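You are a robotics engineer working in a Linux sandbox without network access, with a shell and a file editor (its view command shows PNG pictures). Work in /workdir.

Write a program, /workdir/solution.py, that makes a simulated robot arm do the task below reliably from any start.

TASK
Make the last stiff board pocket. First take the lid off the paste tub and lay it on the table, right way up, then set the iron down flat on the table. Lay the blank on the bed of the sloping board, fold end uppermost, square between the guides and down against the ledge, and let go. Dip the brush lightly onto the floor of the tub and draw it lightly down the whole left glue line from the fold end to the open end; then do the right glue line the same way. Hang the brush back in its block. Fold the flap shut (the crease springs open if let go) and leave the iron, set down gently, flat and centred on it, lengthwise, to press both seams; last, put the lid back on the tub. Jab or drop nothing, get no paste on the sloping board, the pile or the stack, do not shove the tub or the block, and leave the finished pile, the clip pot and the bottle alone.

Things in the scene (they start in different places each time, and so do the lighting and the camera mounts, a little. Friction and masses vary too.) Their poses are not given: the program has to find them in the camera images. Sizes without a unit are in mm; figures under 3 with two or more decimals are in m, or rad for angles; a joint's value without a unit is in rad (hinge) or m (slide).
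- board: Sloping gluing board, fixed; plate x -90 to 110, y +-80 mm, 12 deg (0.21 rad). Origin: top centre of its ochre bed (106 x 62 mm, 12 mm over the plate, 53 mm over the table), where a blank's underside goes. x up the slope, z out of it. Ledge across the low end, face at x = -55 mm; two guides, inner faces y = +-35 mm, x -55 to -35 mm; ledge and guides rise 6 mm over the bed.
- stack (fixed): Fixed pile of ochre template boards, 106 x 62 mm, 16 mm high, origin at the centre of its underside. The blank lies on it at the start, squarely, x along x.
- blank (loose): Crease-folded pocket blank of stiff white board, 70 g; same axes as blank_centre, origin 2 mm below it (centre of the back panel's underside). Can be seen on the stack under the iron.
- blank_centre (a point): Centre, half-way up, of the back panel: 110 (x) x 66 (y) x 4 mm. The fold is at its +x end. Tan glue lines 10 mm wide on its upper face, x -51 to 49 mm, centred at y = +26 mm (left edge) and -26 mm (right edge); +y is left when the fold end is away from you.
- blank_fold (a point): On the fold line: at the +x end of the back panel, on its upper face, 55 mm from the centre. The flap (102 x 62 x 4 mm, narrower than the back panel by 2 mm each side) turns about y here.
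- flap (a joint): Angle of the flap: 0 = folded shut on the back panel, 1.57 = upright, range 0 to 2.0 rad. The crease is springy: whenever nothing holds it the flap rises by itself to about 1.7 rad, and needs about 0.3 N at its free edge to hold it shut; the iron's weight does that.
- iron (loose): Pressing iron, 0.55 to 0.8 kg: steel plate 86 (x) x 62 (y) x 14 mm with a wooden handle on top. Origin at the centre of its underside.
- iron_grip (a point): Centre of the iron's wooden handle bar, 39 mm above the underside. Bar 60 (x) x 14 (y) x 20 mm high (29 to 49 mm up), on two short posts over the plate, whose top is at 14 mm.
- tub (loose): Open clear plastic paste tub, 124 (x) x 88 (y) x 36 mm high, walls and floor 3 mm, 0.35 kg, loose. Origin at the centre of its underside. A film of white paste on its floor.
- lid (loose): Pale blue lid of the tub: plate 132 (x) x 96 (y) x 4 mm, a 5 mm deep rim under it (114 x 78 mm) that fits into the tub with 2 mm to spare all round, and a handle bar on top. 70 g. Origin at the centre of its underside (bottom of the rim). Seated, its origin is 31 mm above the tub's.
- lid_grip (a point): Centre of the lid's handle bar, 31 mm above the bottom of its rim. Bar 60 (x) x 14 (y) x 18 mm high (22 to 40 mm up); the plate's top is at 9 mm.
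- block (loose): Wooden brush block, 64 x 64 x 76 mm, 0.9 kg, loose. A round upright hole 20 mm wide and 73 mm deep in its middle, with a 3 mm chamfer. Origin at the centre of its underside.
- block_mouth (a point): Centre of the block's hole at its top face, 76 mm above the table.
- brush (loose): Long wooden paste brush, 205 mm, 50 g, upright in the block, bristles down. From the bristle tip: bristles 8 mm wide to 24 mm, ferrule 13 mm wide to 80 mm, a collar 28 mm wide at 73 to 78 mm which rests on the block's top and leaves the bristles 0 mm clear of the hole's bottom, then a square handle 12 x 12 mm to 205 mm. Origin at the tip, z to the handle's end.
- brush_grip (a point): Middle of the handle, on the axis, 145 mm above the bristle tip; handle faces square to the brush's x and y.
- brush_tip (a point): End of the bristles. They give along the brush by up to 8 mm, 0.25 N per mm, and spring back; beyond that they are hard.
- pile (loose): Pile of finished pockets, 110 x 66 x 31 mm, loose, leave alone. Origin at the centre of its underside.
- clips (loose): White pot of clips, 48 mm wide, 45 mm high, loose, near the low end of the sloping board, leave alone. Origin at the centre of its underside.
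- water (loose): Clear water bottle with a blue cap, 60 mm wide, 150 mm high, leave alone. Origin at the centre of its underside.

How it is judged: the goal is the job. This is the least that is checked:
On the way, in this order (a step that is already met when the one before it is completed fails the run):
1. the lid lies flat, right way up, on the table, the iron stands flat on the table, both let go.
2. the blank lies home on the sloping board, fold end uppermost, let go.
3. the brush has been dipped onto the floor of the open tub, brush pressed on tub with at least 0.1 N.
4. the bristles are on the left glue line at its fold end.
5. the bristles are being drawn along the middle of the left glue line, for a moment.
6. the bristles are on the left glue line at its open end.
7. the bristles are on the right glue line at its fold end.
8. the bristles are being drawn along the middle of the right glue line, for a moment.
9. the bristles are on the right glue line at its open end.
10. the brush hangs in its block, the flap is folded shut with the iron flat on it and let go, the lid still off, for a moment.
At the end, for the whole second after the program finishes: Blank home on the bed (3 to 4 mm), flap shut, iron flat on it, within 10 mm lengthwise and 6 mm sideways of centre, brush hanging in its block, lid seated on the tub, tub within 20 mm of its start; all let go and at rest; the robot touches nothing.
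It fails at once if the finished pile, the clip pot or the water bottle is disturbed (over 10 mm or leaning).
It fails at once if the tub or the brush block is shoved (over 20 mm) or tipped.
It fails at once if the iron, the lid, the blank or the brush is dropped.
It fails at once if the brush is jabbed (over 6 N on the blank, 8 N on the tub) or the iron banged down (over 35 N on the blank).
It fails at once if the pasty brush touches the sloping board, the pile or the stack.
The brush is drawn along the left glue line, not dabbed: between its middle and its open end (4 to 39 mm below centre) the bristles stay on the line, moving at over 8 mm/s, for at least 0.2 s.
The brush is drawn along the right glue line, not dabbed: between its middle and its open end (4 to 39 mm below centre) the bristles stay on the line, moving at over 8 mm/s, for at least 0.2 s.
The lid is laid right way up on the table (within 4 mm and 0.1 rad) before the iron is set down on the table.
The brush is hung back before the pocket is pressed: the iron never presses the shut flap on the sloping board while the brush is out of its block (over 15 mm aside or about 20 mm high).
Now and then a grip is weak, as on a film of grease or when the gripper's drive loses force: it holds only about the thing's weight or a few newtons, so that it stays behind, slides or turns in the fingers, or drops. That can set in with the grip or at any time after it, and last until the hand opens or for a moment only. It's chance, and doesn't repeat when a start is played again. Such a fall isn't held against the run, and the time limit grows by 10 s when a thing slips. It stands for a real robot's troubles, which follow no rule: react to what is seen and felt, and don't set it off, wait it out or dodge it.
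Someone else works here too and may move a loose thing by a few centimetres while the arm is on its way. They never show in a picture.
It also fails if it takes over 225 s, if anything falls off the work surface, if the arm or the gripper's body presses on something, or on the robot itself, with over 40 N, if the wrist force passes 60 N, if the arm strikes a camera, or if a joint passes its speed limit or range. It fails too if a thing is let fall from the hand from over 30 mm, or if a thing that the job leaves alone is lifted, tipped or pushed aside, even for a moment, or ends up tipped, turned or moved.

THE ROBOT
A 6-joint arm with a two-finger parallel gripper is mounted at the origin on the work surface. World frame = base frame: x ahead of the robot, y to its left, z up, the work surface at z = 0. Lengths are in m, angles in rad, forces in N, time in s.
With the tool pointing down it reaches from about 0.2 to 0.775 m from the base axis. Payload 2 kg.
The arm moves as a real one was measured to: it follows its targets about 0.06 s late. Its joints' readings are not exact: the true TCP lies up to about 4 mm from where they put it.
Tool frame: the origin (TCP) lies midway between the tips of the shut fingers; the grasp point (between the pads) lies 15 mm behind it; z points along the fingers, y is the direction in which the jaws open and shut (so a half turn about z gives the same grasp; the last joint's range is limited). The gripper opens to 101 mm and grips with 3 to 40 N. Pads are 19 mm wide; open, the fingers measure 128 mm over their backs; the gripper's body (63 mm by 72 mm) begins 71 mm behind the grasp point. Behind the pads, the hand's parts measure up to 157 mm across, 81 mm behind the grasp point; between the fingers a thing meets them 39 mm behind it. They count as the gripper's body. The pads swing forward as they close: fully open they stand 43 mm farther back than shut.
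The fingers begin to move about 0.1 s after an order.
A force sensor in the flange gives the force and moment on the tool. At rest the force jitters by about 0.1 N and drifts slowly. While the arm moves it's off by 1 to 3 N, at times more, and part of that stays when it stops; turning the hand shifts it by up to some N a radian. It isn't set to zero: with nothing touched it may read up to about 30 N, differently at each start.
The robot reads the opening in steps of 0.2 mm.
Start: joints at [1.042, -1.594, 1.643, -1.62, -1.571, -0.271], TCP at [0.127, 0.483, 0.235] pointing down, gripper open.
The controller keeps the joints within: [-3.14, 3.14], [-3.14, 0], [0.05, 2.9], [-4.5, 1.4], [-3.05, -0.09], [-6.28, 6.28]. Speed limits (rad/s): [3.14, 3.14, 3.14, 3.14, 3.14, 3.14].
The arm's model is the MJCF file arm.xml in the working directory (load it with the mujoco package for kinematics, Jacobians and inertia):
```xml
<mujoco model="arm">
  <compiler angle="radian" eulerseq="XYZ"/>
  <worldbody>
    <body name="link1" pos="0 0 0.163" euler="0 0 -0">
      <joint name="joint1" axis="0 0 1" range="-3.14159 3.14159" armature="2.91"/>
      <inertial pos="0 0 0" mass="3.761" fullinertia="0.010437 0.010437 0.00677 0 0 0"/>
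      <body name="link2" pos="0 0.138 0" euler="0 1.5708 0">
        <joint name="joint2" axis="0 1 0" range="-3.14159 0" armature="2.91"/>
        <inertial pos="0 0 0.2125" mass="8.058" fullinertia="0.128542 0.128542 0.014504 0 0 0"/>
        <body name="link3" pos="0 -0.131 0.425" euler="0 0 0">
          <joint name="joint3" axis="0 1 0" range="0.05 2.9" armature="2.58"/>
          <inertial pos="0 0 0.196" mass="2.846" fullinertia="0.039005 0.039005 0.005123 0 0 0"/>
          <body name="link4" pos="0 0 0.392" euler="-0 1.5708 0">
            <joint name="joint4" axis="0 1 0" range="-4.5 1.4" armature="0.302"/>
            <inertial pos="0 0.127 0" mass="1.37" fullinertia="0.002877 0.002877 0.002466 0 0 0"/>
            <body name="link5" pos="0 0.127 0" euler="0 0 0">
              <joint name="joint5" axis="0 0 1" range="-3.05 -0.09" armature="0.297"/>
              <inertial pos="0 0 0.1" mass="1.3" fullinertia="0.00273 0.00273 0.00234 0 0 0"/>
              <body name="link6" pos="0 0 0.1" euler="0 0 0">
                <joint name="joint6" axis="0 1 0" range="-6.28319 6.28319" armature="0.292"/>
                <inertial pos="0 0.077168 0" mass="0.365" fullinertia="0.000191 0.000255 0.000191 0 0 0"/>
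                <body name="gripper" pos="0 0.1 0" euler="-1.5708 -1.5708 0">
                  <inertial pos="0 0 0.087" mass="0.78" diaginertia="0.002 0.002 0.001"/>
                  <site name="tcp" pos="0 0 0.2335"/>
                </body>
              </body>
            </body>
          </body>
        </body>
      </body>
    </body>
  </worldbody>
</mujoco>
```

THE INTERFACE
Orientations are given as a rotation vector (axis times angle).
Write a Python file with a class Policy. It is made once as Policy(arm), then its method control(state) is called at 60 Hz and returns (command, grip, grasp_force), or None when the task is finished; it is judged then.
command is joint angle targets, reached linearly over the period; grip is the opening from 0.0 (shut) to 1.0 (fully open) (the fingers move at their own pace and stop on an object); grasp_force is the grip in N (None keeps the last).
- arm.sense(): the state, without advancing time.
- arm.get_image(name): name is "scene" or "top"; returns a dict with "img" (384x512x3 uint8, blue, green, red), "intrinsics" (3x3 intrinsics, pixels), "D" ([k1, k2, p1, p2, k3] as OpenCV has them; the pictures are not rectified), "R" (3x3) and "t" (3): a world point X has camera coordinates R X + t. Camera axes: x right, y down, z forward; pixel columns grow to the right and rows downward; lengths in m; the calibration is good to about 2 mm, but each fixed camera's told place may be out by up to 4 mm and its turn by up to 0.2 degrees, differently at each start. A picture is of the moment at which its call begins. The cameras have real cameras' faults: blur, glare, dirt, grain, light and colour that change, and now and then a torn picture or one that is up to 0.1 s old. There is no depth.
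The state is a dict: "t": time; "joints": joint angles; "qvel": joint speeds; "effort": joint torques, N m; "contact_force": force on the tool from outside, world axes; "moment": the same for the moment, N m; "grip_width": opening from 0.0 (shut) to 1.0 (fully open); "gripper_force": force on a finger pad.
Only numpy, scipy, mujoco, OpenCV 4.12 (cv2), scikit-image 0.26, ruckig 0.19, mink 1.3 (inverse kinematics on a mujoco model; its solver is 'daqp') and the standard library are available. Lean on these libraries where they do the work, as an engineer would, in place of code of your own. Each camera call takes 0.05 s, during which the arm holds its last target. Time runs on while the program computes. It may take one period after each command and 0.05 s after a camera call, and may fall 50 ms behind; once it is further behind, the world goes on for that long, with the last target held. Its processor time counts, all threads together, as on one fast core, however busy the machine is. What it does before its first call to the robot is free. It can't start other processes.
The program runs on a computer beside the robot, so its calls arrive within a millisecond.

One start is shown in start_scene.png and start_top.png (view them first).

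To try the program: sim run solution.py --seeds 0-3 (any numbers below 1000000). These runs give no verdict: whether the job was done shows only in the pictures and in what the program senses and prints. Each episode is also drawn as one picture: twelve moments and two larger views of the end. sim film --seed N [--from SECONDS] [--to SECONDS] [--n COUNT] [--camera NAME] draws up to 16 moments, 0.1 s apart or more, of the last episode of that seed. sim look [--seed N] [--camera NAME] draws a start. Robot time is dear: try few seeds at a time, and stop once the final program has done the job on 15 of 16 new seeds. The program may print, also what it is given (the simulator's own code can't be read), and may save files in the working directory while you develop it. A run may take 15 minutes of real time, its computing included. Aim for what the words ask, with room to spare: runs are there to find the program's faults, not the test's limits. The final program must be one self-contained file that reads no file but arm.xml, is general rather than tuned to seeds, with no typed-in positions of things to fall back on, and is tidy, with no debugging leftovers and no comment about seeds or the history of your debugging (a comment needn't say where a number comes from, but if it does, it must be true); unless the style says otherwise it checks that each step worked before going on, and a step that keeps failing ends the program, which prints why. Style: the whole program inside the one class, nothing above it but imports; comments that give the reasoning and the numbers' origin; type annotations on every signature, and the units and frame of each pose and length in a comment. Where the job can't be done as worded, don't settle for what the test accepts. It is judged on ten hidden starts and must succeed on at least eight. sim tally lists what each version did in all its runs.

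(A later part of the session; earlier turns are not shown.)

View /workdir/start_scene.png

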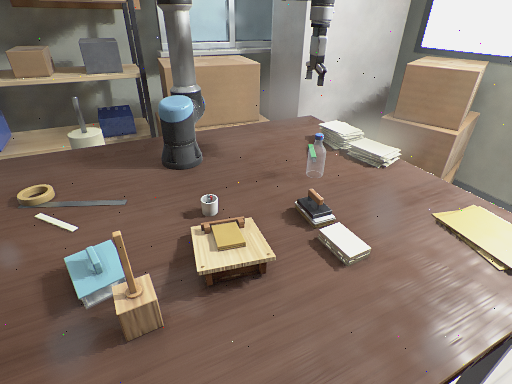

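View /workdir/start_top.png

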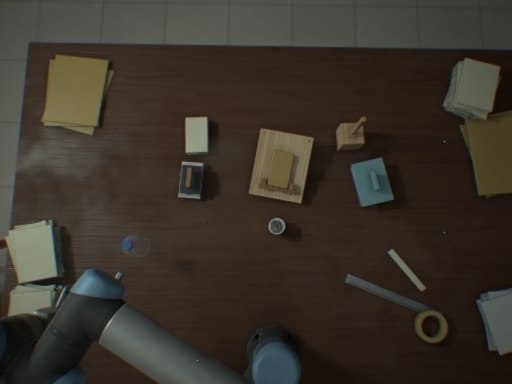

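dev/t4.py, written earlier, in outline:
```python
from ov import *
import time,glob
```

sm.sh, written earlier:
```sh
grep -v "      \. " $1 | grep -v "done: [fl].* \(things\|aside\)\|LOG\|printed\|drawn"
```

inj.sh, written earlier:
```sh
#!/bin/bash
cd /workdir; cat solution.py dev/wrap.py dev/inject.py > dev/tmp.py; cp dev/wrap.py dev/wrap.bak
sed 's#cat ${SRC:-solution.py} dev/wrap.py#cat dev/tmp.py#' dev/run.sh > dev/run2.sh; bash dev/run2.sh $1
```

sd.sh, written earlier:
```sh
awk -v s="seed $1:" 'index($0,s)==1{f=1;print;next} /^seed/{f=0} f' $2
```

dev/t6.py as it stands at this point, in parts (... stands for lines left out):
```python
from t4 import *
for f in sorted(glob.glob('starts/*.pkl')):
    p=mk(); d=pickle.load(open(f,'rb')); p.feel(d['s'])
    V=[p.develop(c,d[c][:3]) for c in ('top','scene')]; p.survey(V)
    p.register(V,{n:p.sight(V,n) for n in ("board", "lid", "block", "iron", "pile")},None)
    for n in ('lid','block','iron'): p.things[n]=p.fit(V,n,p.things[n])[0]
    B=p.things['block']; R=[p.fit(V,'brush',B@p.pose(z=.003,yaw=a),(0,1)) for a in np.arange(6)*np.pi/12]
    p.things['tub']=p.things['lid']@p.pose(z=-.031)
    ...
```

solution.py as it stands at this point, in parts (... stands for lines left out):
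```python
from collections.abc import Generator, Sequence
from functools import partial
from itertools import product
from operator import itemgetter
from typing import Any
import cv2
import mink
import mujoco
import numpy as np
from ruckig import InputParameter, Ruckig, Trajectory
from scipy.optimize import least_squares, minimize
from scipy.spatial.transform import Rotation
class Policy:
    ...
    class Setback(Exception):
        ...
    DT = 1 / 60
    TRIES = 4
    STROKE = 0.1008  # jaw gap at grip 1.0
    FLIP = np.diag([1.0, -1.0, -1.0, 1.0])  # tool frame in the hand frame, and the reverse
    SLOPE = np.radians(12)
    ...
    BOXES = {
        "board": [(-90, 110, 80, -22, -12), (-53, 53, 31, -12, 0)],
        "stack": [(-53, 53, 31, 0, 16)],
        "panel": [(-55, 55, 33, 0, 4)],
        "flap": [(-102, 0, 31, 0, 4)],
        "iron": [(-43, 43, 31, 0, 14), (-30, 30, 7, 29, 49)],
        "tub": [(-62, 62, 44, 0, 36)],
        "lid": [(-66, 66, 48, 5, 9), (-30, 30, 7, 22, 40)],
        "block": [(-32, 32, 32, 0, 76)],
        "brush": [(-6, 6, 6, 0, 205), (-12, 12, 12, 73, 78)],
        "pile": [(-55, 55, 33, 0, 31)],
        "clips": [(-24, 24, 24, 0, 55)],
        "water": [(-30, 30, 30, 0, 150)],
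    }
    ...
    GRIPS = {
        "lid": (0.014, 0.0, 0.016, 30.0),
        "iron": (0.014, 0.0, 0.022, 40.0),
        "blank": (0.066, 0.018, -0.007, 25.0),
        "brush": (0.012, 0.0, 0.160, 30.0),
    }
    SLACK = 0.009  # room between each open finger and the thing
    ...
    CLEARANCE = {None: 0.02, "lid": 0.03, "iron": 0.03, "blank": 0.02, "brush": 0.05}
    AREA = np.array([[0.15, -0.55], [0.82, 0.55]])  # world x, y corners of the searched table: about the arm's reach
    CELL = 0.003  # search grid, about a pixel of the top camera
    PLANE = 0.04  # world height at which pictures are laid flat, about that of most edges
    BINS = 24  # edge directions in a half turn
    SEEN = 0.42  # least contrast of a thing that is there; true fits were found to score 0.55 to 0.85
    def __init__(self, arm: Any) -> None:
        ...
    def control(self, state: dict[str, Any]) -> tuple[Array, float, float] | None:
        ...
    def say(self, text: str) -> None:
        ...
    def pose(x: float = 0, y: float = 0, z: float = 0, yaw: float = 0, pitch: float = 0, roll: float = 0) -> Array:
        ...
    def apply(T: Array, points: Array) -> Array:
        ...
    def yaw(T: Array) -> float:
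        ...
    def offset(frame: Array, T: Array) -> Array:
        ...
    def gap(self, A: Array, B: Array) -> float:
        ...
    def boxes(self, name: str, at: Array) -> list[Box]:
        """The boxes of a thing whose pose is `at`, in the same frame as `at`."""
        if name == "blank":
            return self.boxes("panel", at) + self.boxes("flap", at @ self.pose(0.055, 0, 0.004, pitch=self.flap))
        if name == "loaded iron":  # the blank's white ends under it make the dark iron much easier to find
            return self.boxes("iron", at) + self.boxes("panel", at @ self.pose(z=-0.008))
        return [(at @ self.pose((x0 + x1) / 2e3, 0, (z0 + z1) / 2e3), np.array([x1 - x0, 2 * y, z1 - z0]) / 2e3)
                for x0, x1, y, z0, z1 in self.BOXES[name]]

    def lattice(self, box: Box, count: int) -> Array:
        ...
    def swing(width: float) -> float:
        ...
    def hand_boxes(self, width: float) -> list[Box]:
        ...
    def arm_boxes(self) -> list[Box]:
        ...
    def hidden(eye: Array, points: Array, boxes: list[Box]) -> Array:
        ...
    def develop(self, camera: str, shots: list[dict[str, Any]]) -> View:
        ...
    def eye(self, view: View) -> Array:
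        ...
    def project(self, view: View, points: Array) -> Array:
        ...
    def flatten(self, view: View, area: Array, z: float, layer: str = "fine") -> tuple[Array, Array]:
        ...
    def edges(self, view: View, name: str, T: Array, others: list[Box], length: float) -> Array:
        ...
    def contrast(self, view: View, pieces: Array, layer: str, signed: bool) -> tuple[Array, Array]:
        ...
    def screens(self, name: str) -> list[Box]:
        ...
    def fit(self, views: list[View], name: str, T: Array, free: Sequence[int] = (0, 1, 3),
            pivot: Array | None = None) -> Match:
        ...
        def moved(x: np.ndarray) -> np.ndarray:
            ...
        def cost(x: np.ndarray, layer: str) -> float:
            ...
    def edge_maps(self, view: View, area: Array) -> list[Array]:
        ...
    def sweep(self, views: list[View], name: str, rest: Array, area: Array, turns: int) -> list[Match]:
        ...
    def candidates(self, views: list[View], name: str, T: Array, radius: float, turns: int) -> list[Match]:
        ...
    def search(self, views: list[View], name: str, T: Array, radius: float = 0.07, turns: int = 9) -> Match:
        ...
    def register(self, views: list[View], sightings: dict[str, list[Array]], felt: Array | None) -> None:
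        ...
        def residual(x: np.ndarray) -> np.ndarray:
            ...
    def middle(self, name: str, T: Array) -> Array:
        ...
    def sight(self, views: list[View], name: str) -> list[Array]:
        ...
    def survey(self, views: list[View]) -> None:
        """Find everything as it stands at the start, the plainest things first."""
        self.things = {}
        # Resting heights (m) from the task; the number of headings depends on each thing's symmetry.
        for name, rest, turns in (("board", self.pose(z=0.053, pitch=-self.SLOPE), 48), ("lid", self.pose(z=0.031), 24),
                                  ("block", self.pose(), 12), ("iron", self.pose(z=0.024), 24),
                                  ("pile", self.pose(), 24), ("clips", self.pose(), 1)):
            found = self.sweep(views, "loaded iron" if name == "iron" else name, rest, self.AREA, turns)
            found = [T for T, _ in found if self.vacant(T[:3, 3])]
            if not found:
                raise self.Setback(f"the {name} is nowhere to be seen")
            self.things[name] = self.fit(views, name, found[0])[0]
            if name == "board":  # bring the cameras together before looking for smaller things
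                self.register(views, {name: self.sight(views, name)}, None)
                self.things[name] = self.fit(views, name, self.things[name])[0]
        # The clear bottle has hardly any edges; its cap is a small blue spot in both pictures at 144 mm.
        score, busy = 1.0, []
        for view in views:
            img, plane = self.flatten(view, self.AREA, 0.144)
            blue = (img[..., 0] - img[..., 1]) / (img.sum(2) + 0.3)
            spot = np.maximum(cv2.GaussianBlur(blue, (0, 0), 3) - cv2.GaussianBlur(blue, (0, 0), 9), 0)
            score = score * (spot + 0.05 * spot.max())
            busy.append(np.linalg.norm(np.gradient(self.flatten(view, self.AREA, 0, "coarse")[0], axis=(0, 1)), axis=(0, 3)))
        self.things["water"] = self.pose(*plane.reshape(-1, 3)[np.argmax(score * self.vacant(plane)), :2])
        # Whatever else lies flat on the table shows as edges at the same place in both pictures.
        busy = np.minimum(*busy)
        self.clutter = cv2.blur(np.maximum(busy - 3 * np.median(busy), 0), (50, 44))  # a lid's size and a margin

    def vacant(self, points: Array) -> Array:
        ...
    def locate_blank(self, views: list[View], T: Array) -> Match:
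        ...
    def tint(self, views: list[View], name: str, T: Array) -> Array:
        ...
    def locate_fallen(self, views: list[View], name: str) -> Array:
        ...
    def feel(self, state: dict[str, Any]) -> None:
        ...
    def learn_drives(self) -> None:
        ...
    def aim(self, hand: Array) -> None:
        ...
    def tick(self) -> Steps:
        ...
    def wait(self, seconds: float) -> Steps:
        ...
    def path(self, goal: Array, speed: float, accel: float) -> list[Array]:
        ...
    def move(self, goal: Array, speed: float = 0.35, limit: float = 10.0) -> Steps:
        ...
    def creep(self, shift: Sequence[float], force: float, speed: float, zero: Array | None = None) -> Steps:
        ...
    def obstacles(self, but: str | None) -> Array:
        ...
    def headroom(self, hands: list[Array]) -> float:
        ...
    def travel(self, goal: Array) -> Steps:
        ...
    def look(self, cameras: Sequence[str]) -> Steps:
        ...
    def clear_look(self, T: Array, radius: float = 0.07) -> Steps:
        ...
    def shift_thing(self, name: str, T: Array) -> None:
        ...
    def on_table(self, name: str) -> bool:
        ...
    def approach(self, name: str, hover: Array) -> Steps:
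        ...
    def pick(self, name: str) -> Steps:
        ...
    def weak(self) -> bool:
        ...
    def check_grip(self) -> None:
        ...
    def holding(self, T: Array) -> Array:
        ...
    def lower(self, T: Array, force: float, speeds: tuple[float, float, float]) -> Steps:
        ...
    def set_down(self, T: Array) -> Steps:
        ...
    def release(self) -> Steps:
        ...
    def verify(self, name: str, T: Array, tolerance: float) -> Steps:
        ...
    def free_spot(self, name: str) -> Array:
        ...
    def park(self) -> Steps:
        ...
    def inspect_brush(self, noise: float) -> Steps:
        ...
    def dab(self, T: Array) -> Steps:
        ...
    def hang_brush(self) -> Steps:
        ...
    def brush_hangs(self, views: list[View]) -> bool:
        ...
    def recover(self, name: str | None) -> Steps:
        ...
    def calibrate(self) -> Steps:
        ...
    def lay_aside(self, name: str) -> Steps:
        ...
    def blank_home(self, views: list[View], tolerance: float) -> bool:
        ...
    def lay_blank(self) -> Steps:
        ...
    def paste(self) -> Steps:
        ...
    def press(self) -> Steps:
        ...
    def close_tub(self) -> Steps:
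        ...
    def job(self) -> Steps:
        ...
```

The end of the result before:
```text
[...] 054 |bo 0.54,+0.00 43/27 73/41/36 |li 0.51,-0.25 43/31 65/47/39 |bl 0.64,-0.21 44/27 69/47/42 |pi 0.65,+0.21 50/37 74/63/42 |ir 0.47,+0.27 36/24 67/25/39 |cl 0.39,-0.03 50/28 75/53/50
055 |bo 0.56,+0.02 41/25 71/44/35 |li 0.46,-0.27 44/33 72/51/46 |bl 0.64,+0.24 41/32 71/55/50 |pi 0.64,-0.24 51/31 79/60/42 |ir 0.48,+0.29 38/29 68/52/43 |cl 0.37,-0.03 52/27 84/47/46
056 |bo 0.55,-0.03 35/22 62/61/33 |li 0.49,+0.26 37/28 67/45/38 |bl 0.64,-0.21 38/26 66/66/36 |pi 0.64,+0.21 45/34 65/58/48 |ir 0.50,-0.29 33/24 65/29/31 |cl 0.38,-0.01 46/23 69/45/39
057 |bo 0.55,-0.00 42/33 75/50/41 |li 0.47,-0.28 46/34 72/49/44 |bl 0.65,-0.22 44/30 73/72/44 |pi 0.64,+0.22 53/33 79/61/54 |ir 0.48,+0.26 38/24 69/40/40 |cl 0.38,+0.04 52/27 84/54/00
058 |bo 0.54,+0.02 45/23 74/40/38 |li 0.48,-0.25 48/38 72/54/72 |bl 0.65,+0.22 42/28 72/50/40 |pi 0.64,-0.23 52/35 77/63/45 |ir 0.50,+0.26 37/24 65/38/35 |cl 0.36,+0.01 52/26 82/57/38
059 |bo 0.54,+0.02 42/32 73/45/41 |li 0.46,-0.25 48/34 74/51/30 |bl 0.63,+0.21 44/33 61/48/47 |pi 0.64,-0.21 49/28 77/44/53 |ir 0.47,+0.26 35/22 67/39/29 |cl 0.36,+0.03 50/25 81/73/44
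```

```bash
cd /workdir && python3 - <<'E'
s=open('solution.py').read()
old=s[s.index('        # Resting heights (m) from the task; the number of headings'):s.index('            if name == "board":  # bring the cameras together')]
new='''        # Resting heights (m) from the task; the number of headings depends on each thing's symmetry.
        # The pile comes before the iron, because it has the outline of the blank that the iron stands on.
        for name, rest, turns in (("board", self.pose(z=0.053, pitch=-self.SLOPE), 48), ("lid", self.pose(z=0.031), 24),
                                  ("block", self.pose(), 12), ("pile", self.pose(), 24),
                                  ("iron", self.pose(z=0.024), 24), ("clips", self.pose(), 1)):
            found = self.sweep(views, "loaded iron" if name == "iron" else name, rest, self.AREA, turns)
            found = [(T, rough) for T, rough in found if self.vacant(T[:3, 3])][:3]
            fits = [(*self.fit(views, name, T), rough) for T, rough in found]
            fits = [(T, score + rough) for T, score, rough in fits if score > self.SEEN]
            if not fits:
                raise self.Setback(f"the {name} is nowhere to be seen")
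            self.things[name] = max(fits, key=itemgetter(1))[0]
'''
s=s.replace(old,new)
open('solution.py','w').write(s)
E
cd dev && cat > t12.py <<'E'
from t4 import *
from multiprocessing import Pool
def one(f):
    p=mk(); d=pickle.load(open(f,'rb')); p.feel(d['s'])
    V=[p.develop(c,d[c][:3]) for c in ('top','scene')]
    t0=time.process_time(); p.survey(V); dt=time.process_time()-t0
    out=f[-7:-4]+f' {dt:.1f}s'
    th=dict(p.things); order=list(th)
    for name, rest, turns in (("board", p.pose(z=0.053, pitch=-p.SLOPE), 48), ("lid", p.pose(z=0.031), 24),("block", p.pose(), 12),("pile", p.pose(), 24), ("iron", p.pose(z=0.024), 24), ("clips", p.pose(), 1)):
        p.things={k:th[k] for k in order[:order.index(name)]}
        found=[(T,s) for T,s in p.sweep(V,"loaded iron" if name=="iron" else name,rest,p.AREA,turns) if name=='board' or p.vacant(T[:3,3])]
        fits=[(*p.fit(V,name,T),s) for T,s in found[:4]]
        near=[a+b for T,a,b in fits if np.linalg.norm((T-th[name])[:2,3])<.004]; far=[a+b for T,a,b in fits if np.linalg.norm((T-th[name])[:2,3])>.004]
        out+=f" |{name[:2]} {th[name][0,3]:.2f},{th[name][1,3]:+.2f} m{100*(max(near,default=0)-max(far,default=0)):3.0f}"
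    p.things=th
    p.register(V,{n:p.sight(V,n) for n in ("board", "lid", "block", "iron", "pile")},None)
    p.things['tub']=p.things['lid']@p.pose(z=-.031); p.things['stack']=p.things['iron']@p.pose(z=-.024)
    a=p.free_spot('lid'); p.things['lid']=a; b=p.free_spot('iron')
    return out+f" wa {th['water'][:2,3]} spots {a[:2,3]} {b[:2,3]}"
if __name__=='__main__':
    for r in Pool(4).imap(one,sorted(glob.glob('starts/*.pkl'))): print(r,flush=True)
E
OMP_NUM_THREADS=1 python3 t12.py
```

```bash
cd /workdir/dev && cat t9.py; python3 t9.py 18; cat mkplan.py inj.sh plans.json; cat inject.py
```

```text
000 4.7s |bo 0.55,-0.01 m 40 |li 0.50,+0.30 m 34 |bl 0.63,-0.21 m 35 |pi 0.64,+0.21 m 21 |ir 0.49,-0.25 m 46 |cl 0.36,+0.01 m 53 wa [0.3  0.42] spots [0.38 0.18] [ 0.38 -0.15]
001 4.3s |bo 0.54,+0.03 m 52 |li 0.47,+0.27 m 34 |bl 0.64,+0.21 m 41 |pi 0.65,-0.23 m 25 |ir 0.49,-0.29 m 43 |cl 0.37,+0.00 m 64 wa [0.31 0.4 ] spots [0.3  0.14] [ 0.46 -0.17]
002 4.2s |bo 0.54,-0.01 m 43 |li 0.49,+0.29 m 43 |bl 0.65,-0.22 m 42 |pi 0.65,+0.21 m 24 |ir 0.48,-0.26 m 21 |cl 0.38,+0.03 m 51 wa [0.32 0.4 ] spots [0.38 0.16] [ 0.36 -0.15]
003 4.6s |bo 0.53,-0.02 m 45 |li 0.47,+0.27 m 40 |bl 0.64,+0.23 m 38 |pi 0.64,-0.21 m 24 |ir 0.50,-0.29 m 44 |cl 0.39,-0.02 m 55 wa [0.31 0.4 ] spots [0.28 0.16] [ 0.38 -0.17]
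004 4.1s |bo 0.56,+0.00 m 40 |li 0.49,+0.27 m 40 |bl 0.64,-0.20 m 43 |pi 0.65,+0.21 m 18 |ir 0.50,-0.27 m 45 |cl 0.38,+0.01 m 18 wa [0.3 0.4] spots [0.32 0.14] [ 0.44 -0.15]
005 3.8s |bo 0.55,+0.02 m 46 |li 0.46,-0.25 m 28 |bl 0.64,+0.23 m 34 |pi 0.65,-0.20 m 25 |ir 0.46,+0.27 m 39 |cl 0.37,+0.03 m 61 wa [0.32 0.39] spots [ 0.3  -0.15] [0.34 0.16]
006 3.9s |bo 0.55,-0.01 m 47 |li 0.49,-0.29 m 31 |bl 0.65,-0.21 m 45 |pi 0.63,+0.23 m 27 |ir 0.51,+0.28 m 15 |cl 0.36,-0.02 m 52 wa [0.3  0.38] spots [ 0.36 -0.17] [0.42 0.16]
007 4.1s |bo 0.55,+0.02 m 57 |li 0.47,+0.30 m 52 |bl 0.64,-0.22 m 42 |pi 0.65,+0.22 m 19 |ir 0.50,-0.28 m 51 |cl 0.36,+0.01 m 52 wa [0.3 0.4] spots [0.3  0.18] [ 0.42 -0.17]
008 3.8s |bo 0.54,+0.03 m 56 |li 0.47,-0.28 m 36 |bl 0.64,-0.21 m 41 |pi 0.65,+0.22 m 27 |ir 0.51,+0.27 m 17 |cl 0.37,-0.01 m 57 wa [0.29 0.39] spots [ 0.32 -0.13] [0.36 0.23]
009 3.8s |bo 0.56,-0.01 m 52 |li 0.46,-0.27 m 30 |bl 0.65,-0.20 m 51 |pi 0.65,+0.21 m 22 |ir 0.50,+0.29 m 34 |cl 0.38,+0.04 m 50 wa [0.32 0.4 ] spots [ 0.34 -0.11] [0.49 0.16]
010 3.7s |bo 0.56,-0.01 m 46 |li 0.49,+0.26 m 42 |bl 0.65,-0.21 m 39 |pi 0.65,+0.21 m 31 |ir 0.48,-0.25 m 43 |cl 0.39,-0.01 m 56 wa [0.3  0.39] spots [0.34 0.12] [ 0.38 -0.15]
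011 3.7s |bo 0.53,-0.00 m 35 |li 0.50,-0.27 m 33 |bl 0.63,-0.24 m 44 |pi 0.64,+0.23 m 31 |ir 0.47,+0.29 m 25 |cl 0.36,+0.00 m 38 wa [0.31 0.38] spots [ 0.32 -0.17] [0.46 0.18]
012 3.9s |bo 0.54,+0.03 m 46 |li 0.48,+0.26 m 43 |bl 0.64,-0.22 m 38 |pi 0.65,+0.21 m 31 |ir 0.50,-0.25 m 31 |cl 0.39,+0.03 m 66 wa [0.32 0.4 ] spots [0.3  0.16] [ 0.38 -0.15]
013 4.0s |bo 0.56,+0.02 m 55 |li 0.46,+0.30 m 49 |bl 0.64,-0.21 m 50 |pi 0.63,+0.23 m 34 |ir 0.51,-0.25 m 37 |cl 0.38,+0.04 m 60 wa [0.32 0.38] spots [0.3  0.21] [ 0.4  -0.13]
014 4.0s |bo 0.55,-0.01 m 53 |li 0.48,-0.27 m 34 |bl 0.64,+0.24 m 30 |pi 0.64,-0.22 m 40 |ir 0.49,+0.28 m 20 |cl 0.38,+0.01 m 57 wa [0.28 0.39] spots [ 0.34 -0.13] [0.49 0.14]
015 3.8s |bo 0.55,+0.02 m 50 |li 0.48,-0.25 m 31 |bl 0.65,-0.24 m 46 |pi 0.64,+0.22 m 35 |ir 0.49,+0.26 m 45 |cl 0.39,-0.00 m 39 wa [0.31 0.4 ] spots [ 0.36 -0.13] [0.34 0.23]
016 4.0s |bo 0.55,-0.00 m 44 |li 0.49,+0.25 m 33 |bl 0.65,-0.20 m 46 |pi 0.64,+0.21 m 24 |ir 0.47,-0.26 m 21 |cl 0.37,+0.00 m 55 wa [0.3  0.41] spots [0.32 0.18] [ 0.38 -0.15]
017 3.7s |bo 0.55,-0.02 m 45 |li 0.49,-0.30 m 35 |bl 0.65,-0.20 m 54 |pi 0.64,+0.20 m 24 |ir 0.47,+0.27 m 40 |cl 0.37,+0.01 m 56 wa [0.32 0.4 ] spots [ 0.34 -0.15] [0.4  0.14]
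018 4.0s |bo 0.54,+0.02 m 43 |li 0.49,-0.29 m 41 |bl 0.65,-0.20 m 49 |pi 0.65,+0.23 m 24 |ir 0.51,+0.28 m 17 |cl 0.38,+0.02 m 44 wa [0.29 0.39] spots [ 0.38 -0.15] [0.36 0.18]
019 4.0s |bo 0.54,+0.03 m 47 |li 0.47,-0.25 m 34 |bl 0.64,+0.23 m 33 |pi 0.64,-0.21 m 35 |ir 0.48,+0.29 m 41 |cl 0.36,+0.02 m 59 wa [0.3 0.4] spots [ 0.32 -0.11] [0.34 0.23]
020 3.8s |bo 0.54,-0.00 m 49 |li 0.49,-0.28 m 36 |bl 0.63,-0.24 m 44 |pi 0.63,+0.21 m 31 |ir 0.48,+0.25 m 39 |cl 0.38,+0.00 m 55 wa [0.31 0.39] spots [ 0.32 -0.17] [0.34 0.16]
021 3.9s |bo 0.55,+0.01 m 47 |li 0.51,-0.26 m 50 |bl 0.63,+0.24 m 21 |pi 0.64,-0.20 m 33 |ir 0.49,+0.30 m 30 |cl 0.38,-0.00 m 24 wa [0.3  0.41] spots [ 0.34 -0.13] [0.42 0.18]
022 3.8s |bo 0.54,-0.02 m 53 |li 0.46,-0.27 m 38 |bl 0.63,+0.21 m 33 |pi 0.64,-0.23 m 33 |ir 0.48,+0.30 m 31 |cl 0.36,-0.03 m 51 wa [0.3  0.41] spots [ 0.3  -0.15] [0.51 0.16]
023 3.8s |bo 0.55,+0.01 m 45 |li 0.49,+0.29 m 45 |bl 0.64,-0.23 m 32 |pi 0.64,+0.22 m 29 |ir 0.50,-0.28 m 37 |cl 0.38,+0.00 m 55 wa [0.28 0.41] spots [0.32 0.16] [ 0.51 -0.15]
024 4.2s |bo 0.54,-0.00 m 58 |li 0.49,+0.28 m 43 |bl 0.63,-0.20 m 43 |pi 0.64,+0.22 m 28 |ir 0.50,-0.26 m 49 |cl 0.37,+0.02 m 54 wa [0.31 0.41] spots [0.3  0.23] [ 0.36 -0.17]
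025 4.1s |bo 0.53,-0.03 m 40 |li 0.46,+0.26 m 42 |bl 0.64,-0.24 m 55 |pi 0.64,+0.21 m 33 |ir 0.47,-0.29 m 41 |cl 0.36,+0.01 m 56 wa [0.3 0.4] spots [0.3  0.14] [ 0.36 -0.19]
026 4.4s |bo 0.54,-0.01 m 59 |li 0.49,-0.29 m 31 |bl 0.65,+0.22 m 34 |pi 0.64,-0.23 m 16 |ir 0.50,+0.28 m 41 |cl 0.39,+0.02 m 52 wa [0.29 0.41] spots [ 0.34 -0.13] [0.49 0.14]
027 4.1s |bo 0.55,-0.01 m 41 |li 0.51,+0.29 m 34 |bl 0.65,-0.23 m 44 |pi 0.64,+0.23 m 20 |ir 0.48,-0.25 m 38 |cl 0.39,-0.04 m 48 wa [0.31 0.38] spots [0.32 0.18] [ 0.34 -0.19]
028 4.0s |bo 0.56,+0.03 m 41 |li 0.46,+0.27 m 47 |bl 0.64,+0.23 m 46 |pi 0.63,-0.20 m 23 |ir 0.49,-0.26 m 44 |cl 0.37,-0.02 m 55 wa [0.31 0.4 ] spots [0.32 0.1 ] [ 0.42 -0.15]
029 3.9s |bo 0.53,+0.00 m 50 |li 0.47,+0.25 m 48 |bl 0.65,-0.22 m 43 |pi 0.64,+0.20 m 29 |ir 0.46,-0.29 m 47 |cl 0.37,-0.00 m 56 wa [0.32 0.4 ] spots [0.28 0.16] [ 0.44 -0.17]
030 4.1s |bo 0.54,-0.00 m 52 |li 0.48,-0.27 m 31 |bl 0.64,+0.22 m 33 |pi 0.64,-0.22 m 20 |ir 0.50,+0.29 m 39 |cl 0.38,-0.03 m 53 wa [0.29 0.42] spots [ 0.3  -0.21] [0.46 0.16]
031 4.2s |bo 0.56,-0.03 m 47 |li 0.49,+0.25 m 40 |bl 0.63,-0.22 m 32 |pi 0.64,+0.20 m 24 |ir 0.51,-0.28 m 41 |cl 0.38,+0.01 m 49 wa [0.32 0.4 ] spots [0.34 0.14] [ 0.38 -0.17]
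032 4.8s |bo 0.53,+0.01 m 43 |li 0.50,-0.27 m 36 |bl 0.65,-0.22 m 37 |pi 0.63,+0.20 m 44 |ir 0.49,+0.30 m 39 |cl 0.38,-0.04 m 51 wa [0.32 0.39] spots [ 0.32 -0.17] [0.49 0.18]
033 4.4s |bo 0.54,+0.00 m 48 |li 0.49,+0.27 m 42 |bl 0.64,-0.24 m 46 |pi 0.63,+0.22 m 23 |ir 0.47,-0.27 m 20 |cl 0.36,+0.04 m 62 wa [0.3  0.39] spots [0.3  0.18] [ 0.4  -0.15]
034 4.9s |bo 0.53,+0.02 m 47 |li 0.48,-0.25 m 44 |bl 0.63,-0.21 m 47 |pi 0.63,+0.21 m 31 |ir 0.48,+0.29 m 44 |cl 0.37,+0.01 m 46 wa [0.31 0.38] spots [ 0.34 -0.13] [0.36 0.18]
035 5.4s |bo 0.54,-0.00 m 63 |li 0.50,-0.26 m 39 |bl 0.64,+0.22 m 31 |pi 0.64,-0.24 m 37 |ir 0.47,+0.25 m 47 |cl 0.36,-0.01 m 52 wa [0.29 0.41] spots [ 0.34 -0.17] [0.32 0.18]
036 4.1s |bo 0.54,-0.01 m 40 |li 0.49,+0.28 m 42 |bl 0.64,+0.21 m 37 |pi 0.65,-0.23 m 24 |ir 0.47,-0.29 m 50 |cl 0.38,-0.04 m 51 wa [0.29 0.4 ] spots [0.3  0.21] [ 0.38 -0.19]
037 4.3s |bo 0.56,+0.01 m 51 |li 0.48,+0.27 m 46 |bl 0.64,-0.21 m 43 |pi 0.65,+0.20 m 23 |ir 0.47,-0.29 m 41 |cl 0.38,-0.01 m 44 wa [0.29 0.39] spots [0.32 0.12] [ 0.46 -0.17]
038 4.2s |bo 0.55,-0.02 m 46 |li 0.48,-0.28 m 30 |bl 0.64,-0.22 m 48 |pi 0.64,+0.21 m 36 |ir 0.50,+0.25 m 17 |cl 0.38,+0.01 m 59 wa [0.31 0.4 ] spots [ 0.34 -0.13] [0.4  0.14]
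039 4.3s |bo 0.55,+0.00 m 43 |li 0.51,-0.27 m 41 |bl 0.65,+0.23 m 40 |pi 0.64,-0.23 m 26 |ir 0.49,+0.29 m 14 |cl 0.37,-0.02 m 59 wa [0.32 0.41] spots [ 0.34 -0.15] [0.53 0.16]
040 3.9s |bo 0.55,+0.01 m 46 |li 0.49,-0.26 m 37 |bl 0.64,+0.24 m 35 |pi 0.63,-0.24 m 34 |ir 0.49,+0.30 m 24 |cl 0.37,+0.01 m107 wa [0.3  0.39] spots [ 0.34 -0.13] [0.4  0.18]
041 4.0s |bo 0.56,+0.02 m 48 |li 0.47,-0.27 m 29 |bl 0.63,+0.24 m 26 |pi 0.64,-0.21 m 40 |ir 0.50,+0.27 m 17 |cl 0.38,+0.02 m 59 wa [0.29 0.41] spots [ 0.38 -0.13] [0.36 0.25]
042 4.0s |bo 0.56,-0.00 m 52 |li 0.47,+0.30 m 43 |bl 0.65,-0.22 m 54 |pi 0.64,+0.23 m 26 |ir 0.47,-0.28 m 47 |cl 0.37,+0.04 m 51 wa [0.29 0.4 ] spots [0.3  0.16] [ 0.4  -0.17]
043 4.2s |bo 0.55,-0.03 m 56 |li 0.49,+0.26 m 42 |bl 0.65,+0.24 m 32 |pi 0.63,-0.22 m 31 |ir 0.48,-0.28 m 49 |cl 0.38,+0.01 m 53 wa [0.28 0.39] spots [0.32 0.16] [ 0.38 -0.15]
044 4.2s |bo 0.54,-0.02 m 48 |li 0.47,+0.29 m 40 |bl 0.65,+0.22 m 39 |pi 0.65,-0.21 m 21 |ir 0.50,-0.27 m 41 |cl 0.39,-0.03 m 55 wa [0.29 0.42] spots [0.4  0.14] [ 0.36 -0.19]
045 4.0s |bo 0.55,+0.00 m 45 |li 0.48,-0.27 m 31 |bl 0.65,+0.22 m 35 |pi 0.64,-0.20 m 44 |ir 0.49,+0.29 m 45 |cl 0.36,+0.01 m 44 wa [0.3  0.39] spots [ 0.36 -0.13] [0.4  0.16]
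046 3.9s |bo 0.56,-0.03 m 43 |li 0.51,+0.26 m 45 |bl 0.63,-0.21 m 41 |pi 0.63,+0.21 m 24 |ir 0.49,-0.26 m 53 |cl 0.38,-0.04 m 50 wa [0.3 0.4] spots [0.32 0.14] [ 0.34 -0.21]
047 4.0s |bo 0.55,+0.02 m 44 |li 0.51,+0.27 m 37 |bl 0.64,+0.24 m 31 |pi 0.65,-0.21 m 22 |ir 0.49,-0.29 m 52 |cl 0.37,+0.01 m 58 wa [0.32 0.42] spots [0.34 0.21] [ 0.49 -0.17]
048 4.0s |bo 0.54,+0.00 m 44 |li 0.50,-0.29 m 34 |bl 0.64,-0.23 m 33 |pi 0.65,+0.23 m 41 |ir 0.49,+0.29 m 16 |cl 0.39,+0.01 m 49 wa [0.32 0.41] spots [ 0.36 -0.15] [0.49 0.16]
049 3.8s |bo 0.54,+0.01 m 49 |li 0.49,+0.25 m 35 |bl 0.63,+0.23 m 39 |pi 0.65,-0.20 m 24 |ir 0.48,-0.29 m 52 |cl 0.37,-0.04 m 45 wa [0.3  0.41] spots [0.32 0.21] [ 0.4  -0.19]
050 3.9s |bo 0.55,+0.02 m 55 |li 0.47,+0.28 m 41 |bl 0.63,-0.24 m 35 |pi 0.65,+0.20 m 35 |ir 0.48,-0.28 m 44 |cl 0.37,+0.02 m 62 wa [0.29 0.4 ] spots [0.34 0.14] [ 0.42 -0.17]
051 3.8s |bo 0.56,-0.01 m 43 |li 0.48,-0.27 m 32 |bl 0.64,-0.22 m 44 |pi 0.64,+0.24 m 27 |ir 0.50,+0.26 m 32 |cl 0.37,-0.02 m 56 wa [0.29 0.38] spots [ 0.36 -0.15] [0.36 0.18]
052 4.0s |bo 0.55,+0.01 m 43 |li 0.49,+0.30 m 47 |bl 0.64,+0.23 m 29 |pi 0.63,-0.20 m 30 |ir 0.48,-0.25 m 41 |cl 0.39,-0.01 m 57 wa [0.29 0.41] spots [0.36 0.14] [ 0.34 -0.17]
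053 3.8s |bo 0.53,+0.01 m 45 |li 0.51,-0.26 m 38 |bl 0.64,-0.23 m 43 |pi 0.64,+0.20 m 30 |ir 0.47,+0.29 m 45 |cl 0.36,-0.04 m 62 wa [0.31 0.4 ] spots [ 0.34 -0.19] [0.32 0.23]
054 3.9s |bo 0.54,+0.00 m 55 |li 0.51,-0.25 m 30 |bl 0.64,-0.21 m 40 |pi 0.65,+0.21 m 24 |ir 0.47,+0.27 m 40 |cl 0.39,-0.03 m 43 wa [0.31 0.41] spots [ 0.32 -0.19] [0.44 0.16]
055 4.2s |bo 0.55,+0.02 m 57 |li 0.46,-0.27 m 32 |bl 0.64,+0.24 m 26 |pi 0.64,-0.24 m 39 |ir 0.48,+0.29 m 24 |cl 0.37,-0.03 m 61 wa [0.3 0.4] spots [ 0.42 -0.15] [0.34 0.1 ]
056 4.1s |bo 0.56,-0.03 m 44 |li 0.49,+0.26 m 31 |bl 0.64,-0.21 m 36 |pi 0.64,+0.21 m 17 |ir 0.50,-0.29 m 45 |cl 0.38,-0.01 m 47 wa [0.31 0.39] spots [0.32 0.16] [ 0.38 -0.17]
057 3.8s |bo 0.55,-0.00 m 37 |li 0.47,-0.28 m 34 |bl 0.65,-0.22 m 44 |pi 0.64,+0.22 m 39 |ir 0.48,+0.26 m 43 |cl 0.38,+0.04 m 55 wa [0.31 0.39] spots [ 0.34 -0.13] [0.34 0.16]
058 4.0s |bo 0.54,+0.02 m 58 |li 0.48,-0.25 m 29 |bl 0.65,+0.22 m 36 |pi 0.64,-0.23 m 31 |ir 0.50,+0.26 m 41 |cl 0.36,+0.01 m 51 wa [0.32 0.38] spots [ 0.32 -0.15] [0.34 0.23]
059 3.9s |bo 0.55,+0.02 m 44 |li 0.46,-0.25 m 38 |bl 0.63,+0.21 m 23 |pi 0.64,-0.21 m 44 |ir 0.47,+0.26 m 41 |cl 0.36,+0.03 m 33 wa [0.29 0.38] spots [ 0.34 -0.13] [0.32 0.18]
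```

```text
from t4 import *
from scipy.ndimage import label
for s in sys.argv[1:]:
    L,K,S=load(s); lab,n=label(L[:,11]>2.5); out=[]
    for i in range(1,n+1):
        j=np.where(lab==i)[0]
        if len(j)<100: continue
        a=j[60:-45]; w=L[j[20],10]*1e3; t=L[j[0],0]
        txt=f'{t:.0f}s w{w:.0f} {L[j[15],11]:.0f}/{L[a,11].min():.1f}-{L[a,11].max():.1f}'
        F=L[j[0]+70:j[0]+82,1:4].mean(0)-L[j[0]-14:j[0]-4,1:4].mean(0)
        if F[2]<-4:
            M=L[j[0]+70:j[0]+82,7:10].mean(0)-L[j[0]-14:j[0]-4,7:10].mean(0)
            k=[k for k in K if k['t']<t][-1]; R=k['actual'][:3,:3]; m=R.T@M
            txt+=f' com({m[1]/-F[2]*1e3:.1f},{m[0]/F[2]*1e3:.1f})'
        out.append(txt)
    print(s,' | '.join(out),[x[1][12:18] for x in S if x[1].startswith('verify iron')])
18 18s w13 26/26.0-26.0 | 31s w13 42/40.3-40.4 com(-5.8,0.7) | 47s w65 25/28.3-28.9 | 64s w11 30/29.2-29.3 | 124s w13 36/35.0-35.1 com(-3.7,3.8) | 140s w13 26/25.9-25.9 | 155s w13 31/30.2-30.2 | 169s w13 26/25.9-25.9 ['[0.1 1']
import pickle,json
def plan(P): json.dump({str(float(pickle.load(open('/workdir/dev/starts/s%03d.pkl'%s,'rb'))['top'][0]['t'][0])):v for s,v in P.items()},open('/workdir/dev/plans.json','w'))
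#!/bin/bash
cd /workdir; cat solution.py dev/wrap.py dev/inject.py > dev/tmp.py; cp dev/wrap.py dev/wrap.bak
sed 's#cat ${SRC:-solution.py} dev/wrap.py#cat dev/tmp.py#' dev/run.sh > dev/run2.sh; bash dev/run2.sh $1
{"0.06510675270089816": [["drop", "iron", 1, 1.9], ["move", "block", 2, 0.02, 0.02, 0.1], ["drop", "lid", 2, 2.2]], "0.04195233944136063": [["drop", "blank", 1, 1.7], ["move", "tub", 3, 0.02, -0.02, 0.05]], "0.055476270076845725": [["move", "lid", 2, -0.02, 0.02, 0.1], ["drop", "iron", 2, 5.6], ["drop", "brush", 1, 1.2]], "0.07889988355405025": [["drop", "blank", 1, 1.3], ["drop", "iron", 2, 1.5], ["drop", "lid", 2, 3.5]]}
_Logged = Policy
class Policy(_Logged):
    """Fault injection: the plan is chosen by the start's camera offset."""
    def _plan(self):
        import json
        plans=json.load(open('/workdir/dev/plans.json')); f0=self._f0
        return plans[min(plans,key=lambda k:abs(float(k)-f0))]
    def develop(self,camera,shots):
        if camera=='top' and not hasattr(self,'_f0'):
            self._f0=float(shots[0]['t'][0]); self._todo=self._plan(); self._grips={}; self._calls={}; self._since=None; self._open=0
        return super().develop(camera,shots)
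    def approach(self,name,hover):
        n=self._calls[name]=self._calls.get(name,0)+1
        for f in self._todo:
            if f[:3]==['move',name,n]:
                self.say(f'INJECT {f}'); _Base.shift_thing(self,name,self.things[name]@self.pose(f[3],f[4],0,f[5]))
        yield from super().approach(name,hover)
    def control(self,state):
        out=super().control(state)
        if out is None or not hasattr(self,'_todo'): return out
        if self.held and self._since is None:
            self._since=state['t']; self._grips[self.held]=self._grips.get(self.held,0)+1
        if not self.held: self._since=None
        for f in self._todo:
            if f[0]=='drop' and self.held==f[1] and self._grips[self.held]==f[2] and state['t']-self._since>f[3]:
                self.say(f'INJECT {f} at {self.things[self.held][:3,3].round(3)}'); f[0]='x'; self._open=state['t']+.3; self._w0=self.width
        if state['t']<self._open: return out[0],(self._w0+.004)/self.STROKE,out[2]
        return out
```

```bash
cd /workdir/dev && bash inj.sh 21,22 > r5.txt 2>&1; bash sm.sh r5.txt; cat sm.sh
```

```text
seed 21: ran (213.61 s, 8.22 s of it while the program computed)
  peaks (forces smoothed over 0.04 s; joint_speed as a share of its limit): {'wrist_N': 8.41, 'joint_speed': 0.54}
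      43.3 s  done: set the iron aside
      62.5 s  done: lay the blank on the bed
      70.6 s  INJECT ['drop', 'brush', 1, 1.2] at [0.634 0.235 0.024]
      71.1 s  could not paste both lines: the brush slipped out of the fingers
     131.5 s  done: paste both lines
     147.1 s  INJECT ['drop', 'iron', 2, 5.6] at [ 0.611 -0.005  0.104]
     147.6 s  could not fold and press: the iron slipped out of the fingers
     194.6 s  done: fold and press
     194.6 s  INJECT ['move', 'lid', 2, -0.02, 0.02, 0.1]
     198.8 s  the lid has been moved by 29 mm
     211.9 s  done: put the lid back
    wall 366 in control 94 looks 50
seed 22: ran (191.07 s, 12.9 s of it while the program computed)
  peaks (forces smoothed over 0.04 s; joint_speed as a share of its limit): {'wrist_N': 9.74, 'joint_speed': 0.53}
      41.7 s  done: set the iron aside
      51.1 s  INJECT ['drop', 'blank', 1, 1.3] at [0.481 0.296 0.043]
      51.5 s  could not lay the blank on the bed: the blank slipped out of the fingers
      75.2 s  done: lay the blank on the bed
     133.0 s  done: paste both lines
     140.7 s  INJECT ['drop', 'iron', 2, 1.5] at [0.506 0.164 0.061]
     141.1 s  could not fold and press: the iron slipped out of the fingers
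     162.7 s  done: fold and press
     172.3 s  INJECT ['drop', 'lid', 2, 3.5] at [ 0.46  -0.274  0.061]
     172.8 s  could not put the lid back: the lid slipped out of the fingers
     189.4 s  done: put the lid back
    wall 332 in control 85 looks 35
2 run
grep -v "      \. " $1 | grep -v "done: [fl].* \(things\|aside\)\|LOG\|printed\|drawn"
```

```bash
cd /workdir && ls -t pics | head; grep drawn dev/r5.txt; bash dev/sd.sh 21 dev/r5.txt | tail -45
```

```text
film_89_22.png
film_89_21.png
film_87_59.png
film_87_58.png
film_87_57.png
film_87_56.png
film_87_55.png
film_87_54.png
film_87_53.png
film_87_52.png
seed 21 drawn, picture: /workdir/pics/film_89_21.png
seed 22 drawn, picture: /workdir/pics/film_89_22.png
     109.0 s      . lower brush -4.0 load 0.46 slips 1
     111.7 s      . inspect_brush brush [-0.3 -0.   0. ] [-0. -0.  0.] 0.45 flap 1.71
     111.7 s      . inspect_brush brush [-1.1  0.   0. ] [-0.   0.8  0. ] 0.43 flap 1.71
     116.6 s      . lower brush -3.2 load 0.46 slips 1
     120.9 s      . inspect_brush brush [-1.3  0.  -0. ] [ 0. -0. -0.] 0.55 flap 1.71
     120.9 s      . inspect_brush brush [-1.4  0.   0. ] [ 0.   0.1 -0. ] 0.55 flap 1.71
     123.5 s      . search1 block [-0.7  0.2  0. ] [0.  0.  0.4] 0.56
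     123.9 s      . inspect_brush brush [-1.6  0.   0. ] [-0. -0.  0.] 0.52 flap 1.71
     123.9 s      . inspect_brush brush [-1.5  0.   0. ] [-0. -0.  0.] 0.52 flap 1.71
     130.3 s      . lower brush 0.2 load 0.46 slips 1
     131.5 s      . brush_hangs brush [-2.3 -1.5  0. ] [0. 0. 0.] 0.59 flap 1.71
     131.5 s  done: paste both lines
     134.1 s      . search1 iron [ 0.1 -1.   0. ] [0.  0.  1.5] 0.47
     136.0 s      . search2 iron [ 1.9 -0.5  0. ] [0.  0.  0.1] 0.58
     140.2 s      . shift iron [-0.  -0.1  0. ] [0. 0. 0.]
     147.1 s  INJECT ['drop', 'iron', 2, 5.6] at [ 0.611 -0.005  0.104]
     147.6 s  could not fold and press: the iron slipped out of the fingers
     150.5 s      . search2 iron [ 12.6 112.5   0. ] [ 0.   0.  98.9] 0.32
     150.5 s      . search2 iron [45.9  0.4  0. ] [0.  0.  0.2] 0.76
     154.6 s      . search1 iron [38.8 32.1 -7.3] [ 0.   0.  -0.6] 0.56
     157.0 s      . search2 iron [ 0.7 -0.2 -0. ] [0.  0.  0.6] 0.69
     161.7 s      . shift iron [-0.   0.1  0. ] [0. 0. 0.]
     171.6 s      . lower iron 0.2 load 6.06 slips 1
     172.8 s      . verify iron [-1.6  0.   0. ] [ 0.   0.  -0.1] 0.50 flap 1.71
     174.7 s      . search2 iron [ 0.6 -0.2  0. ] [0. 0. 0.] 0.59
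     176.3 s      . search2 panel [-0.4 -0.8 -0. ] [-0.   0.  -0.3] 0.56
     176.3 s      . locate_blank blank [-2.   0.3  0. ] [-0.   0.   0.5] 0.61 flap 1.62
     179.1 s      . search1 iron [-1.6  0.2  0. ] [0.  0.  0.3] 0.50
     181.6 s      . shift iron [ 0.  -0.1  0. ] [0. 0. 0.]
     191.7 s      . lower iron 0.1 load 6.26 slips 0
     192.8 s      . verify iron [-0.5  0.2  0. ] [-0.  0.  1.] 0.56 flap 1.62
     194.6 s      . search2 iron [-1.4 -0.5  0. ] [-0.   0.   0.8] 0.74
     194.6 s  done: fold and press
     194.6 s  INJECT ['move', 'lid', 2, -0.02, 0.02, 0.1]
     196.8 s      . search1 lid [ 18.1 -23.    0. ] [ 0.  0. -6.] 0.73
     198.8 s      . search2 lid [ 18.  -23.3   0. ] [ 0.   0.  -5.5] 0.79
     198.8 s  the lid has been moved by 29 mm
     198.8 s      . shift lid [ 18.  -23.3   0. ] [ 0.   0.  -5.5]
     200.9 s      . search1 lid [0.1 0.1 0. ] [ 0.   0.  -0.1] 0.75
     203.6 s      . shift lid [-0.   1.6  0. ] [ 0.  0. -0.]
     208.0 s      . search1 tub [ 1.3 -0.3  0. ] [0.  0.  0.3] 0.58
     210.7 s      . lower lid 0.8 load 0.51 slips 0
     211.9 s      . verify lid [-0.   0.3  0. ] [ 0.   0.  -0.7] 0.65 flap 1.62
     211.9 s  done: put the lid back
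    wall 366 in control 94 looks 50
```

View /workdir/pics/film_89_21.png

```bash
cd /workdir && bash dev/sd.sh 21 dev/r5.txt | head -62
```

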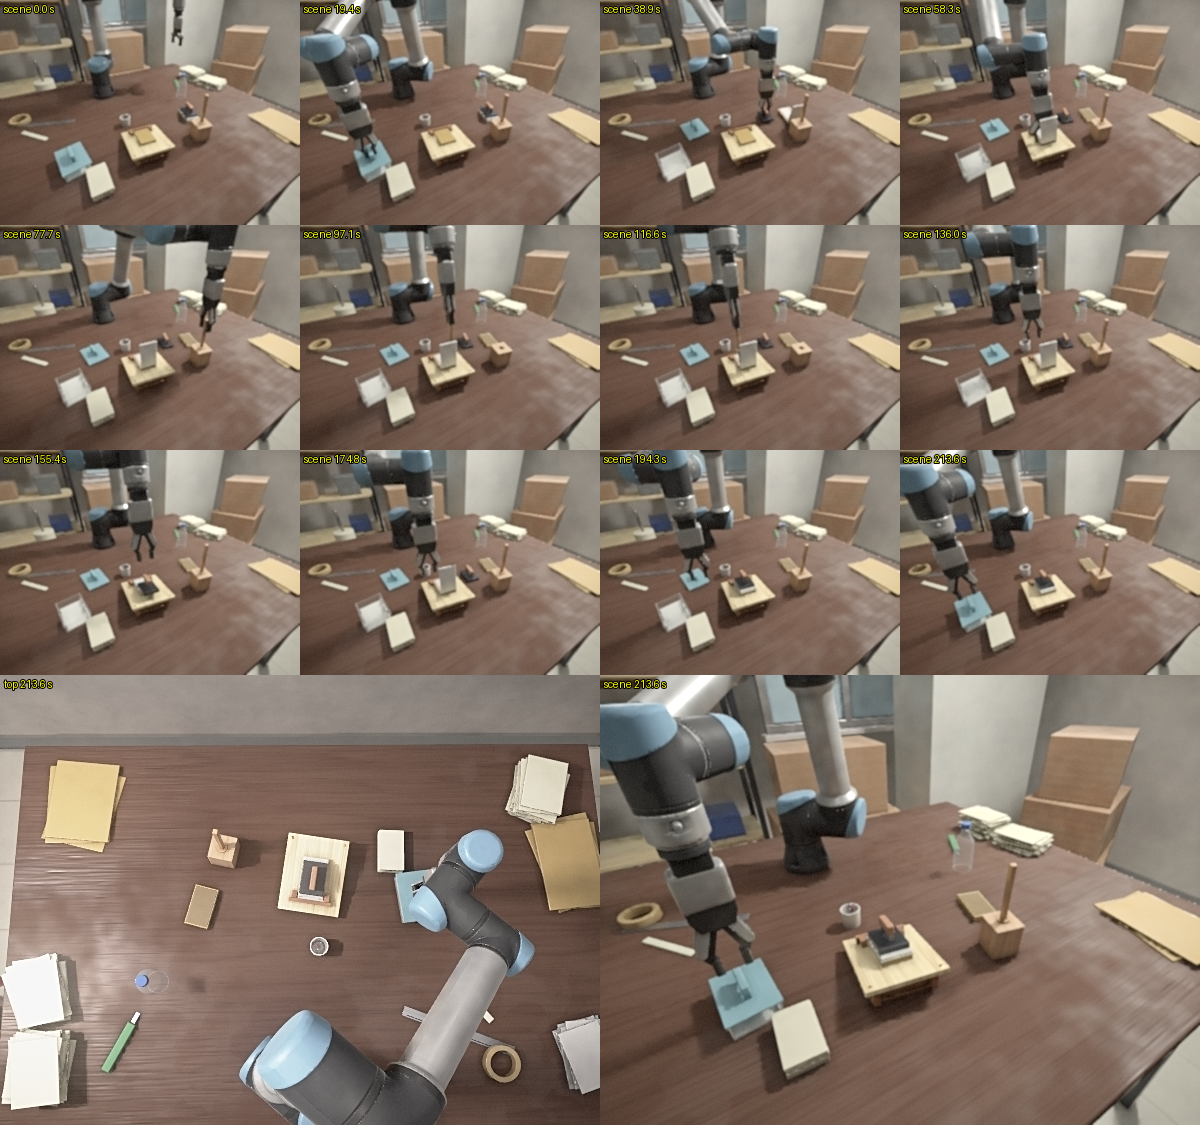

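```text
seed 21: ran (213.61 s, 8.22 s of it while the program computed)
  peaks (forces smoothed over 0.04 s; joint_speed as a share of its limit): {'wrist_N': 8.41, 'joint_speed': 0.54}
  printed:
    LOG 1799222860469
      13.1 s  done: find the things
      15.3 s      . search1 lid [0.1 0.2 0. ] [ 0.   0.  -0.1] 0.64
      17.8 s      . shift lid [ 0.  -0.1 -0. ] [ 0.  0. -0.]
      24.9 s      . lower lid -0.4 load 0.68 slips 0
      26.1 s      . verify lid [ 0.2 -1.4  0. ] [ 0.   0.  -0.2] 0.74 flap 1.80
      26.1 s  done: lay the lid aside
      28.9 s      . search1 iron [ 0.2 -0.   0. ] [ 0.  0. -0.] 0.52
      31.2 s      . shift iron [ 0.  -0.4  0. ] [0. 0. 0.]
      40.3 s      . lower iron 0.2 load 6.11 slips 1
      41.4 s      . verify iron [-0.1 -0.8  0. ] [0.  0.  0.6] 0.47 flap 1.80
      43.3 s      . search2 iron [ 1.9 -0.4  0. ] [ 0.   0.  -0.2] 0.58
      43.3 s  done: set the iron aside
      44.0 s      . search2 panel [-1.1  1.3  0. ] [ 0.   0.  -0.6] 0.78
      44.0 s      . locate_blank blank [0.4 0.3 0. ] [0.  0.  0.3] 0.81 flap 1.89
      46.6 s      . search1 blank [-1.   0.5  0. ] [ 0.   0.  -0.6] 0.82
      49.2 s      . shift blank [0.  0.2 0. ] [0. 0. 0.]
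      57.0 s      . lower blank 0.4 load 0.65 slips 1
      59.4 s      . ledge [-2.7 -0.   0.5] [-0. -0. -0.]
      60.4 s      . search1 panel [ 25.  -15.2  -5.9] [-0.   0.   4.8] 0.58
      60.4 s      . locate_blank blank [-0.5  1.4 -0. ] [ 0.  -0.  13.6] 0.54 flap 1.68
      62.5 s      . search2 panel [-0.2 -0.7  0. ] [ 0.   0.  -0.1] 0.56
      62.5 s      . locate_blank blank [-0.4  0.3 -0. ] [-0.   0.   0.9] 0.62 flap 1.71
      62.5 s  done: lay the blank on the bed
      65.5 s      . search1 block [-0.5  0.3  0. ] [0.  0.  0.3] 0.54
      68.1 s      . shift brush [-0.  -1.4  0. ] [0. 0. 0.]
      70.6 s  INJECT ['drop', 'brush', 1, 1.2] at [0.634 0.235 0.024]
      71.1 s  could not paste both lines: the brush slipped out of the fingers
      73.4 s      . search2 block [0.  0.1 0. ] [0. 0. 0.] 0.64
      73.4 s      . brush_hangs brush [-2.6 -2.1  0. ] [0. 0. 0.] 0.57 flap 1.71
      75.8 s      . search1 block [-0.7  0.4  0. ] [ 0.   0.  -0.4] 0.54
      78.5 s      . shift brush [ 0.  -0.2  0. ] [0. 0. 0.]
      85.5 s      . search1 tub [ 0.1 -0.6  0. ] [0.  0.  0.6] 0.67
      89.5 s      . lower brush -3.9 load 0.46 slips 1
      92.4 s      . inspect_brush brush [-2.7  0.  -0. ] [-0. -0.  0.] 0.38 flap 1.71
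      92.4 s      . inspect_brush brush [-1.5 -0.   0. ] [-0.   0.5  0. ] 0.43 flap 1.71
      97.5 s      . lower brush -3.4 load 0.46 slips 1
     101.8 s      . inspect_brush brush [-0.9 -0.  -0. ] [-0.  0. -0.] 0.48 flap 1.71
     101.8 s      . inspect_brush brush [0.1 0.  0.1] [ 0.  -1.6 -0. ] 0.45 flap 1.71
     104.9 s      . search1 tub [ 0.  -0.6  0. ] [0.  0.  0.5] 0.67
     109.0 s      . lower brush -4.0 load 0.46 slips 1
     111.7 s      . inspect_brush brush [-0.3 -0.   0. ] [-0. -0.  0.] 0.45 flap 1.71
     111.7 s      . inspect_brush brush [-1.1  0.   0. ] [-0.   0.8  0. ] 0.43 flap 1.71
     116.6 s      . lower brush -3.2 load 0.46 slips 1
     120.9 s      . inspect_brush brush [-1.3  0.  -0. ] [ 0. -0. -0.] 0.55 flap 1.71
     120.9 s      . inspect_brush brush [-1.4  0.   0. ] [ 0.   0.1 -0. ] 0.55 flap 1.71
     123.5 s      . search1 block [-0.7  0.2  0. ] [0.  0.  0.4] 0.56
     123.9 s      . inspect_brush brush [-1.6  0.   0. ] [-0. -0.  0.] 0.52 flap 1.71
     123.9 s      . inspect_brush brush [-1.5  0.   0. ] [-0. -0.  0.] 0.52 flap 1.71
     130.3 s      . lower brush 0.2 load 0.46 slips 1
     131.5 s      . brush_hangs brush [-2.3 -1.5  0. ] [0. 0. 0.] 0.59 flap 1.71
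     131.5 s  done: paste both lines
     134.1 s      . search1 iron [ 0.1 -1.   0. ] [0.  0.  1.5] 0.47
     136.0 s      . search2 iron [ 1.9 -0.5  0. ] [0.  0.  0.1] 0.58
     140.2 s      . shift iron [-0.  -0.1  0. ] [0. 0. 0.]
     147.1 s  INJECT ['drop', 'iron', 2, 5.6] at [ 0.611 -0.005  0.104]
     147.6 s  could not fold and press: the iron slipped out of the fingers
     150.5 s      . search2 iron [ 12.6 112.5   0. ] [ 0.   0.  98.9] 0.32
     150.5 s      . search2 iron [45.9  0.4  0. ] [0.  0.  0.2] 0.76
```

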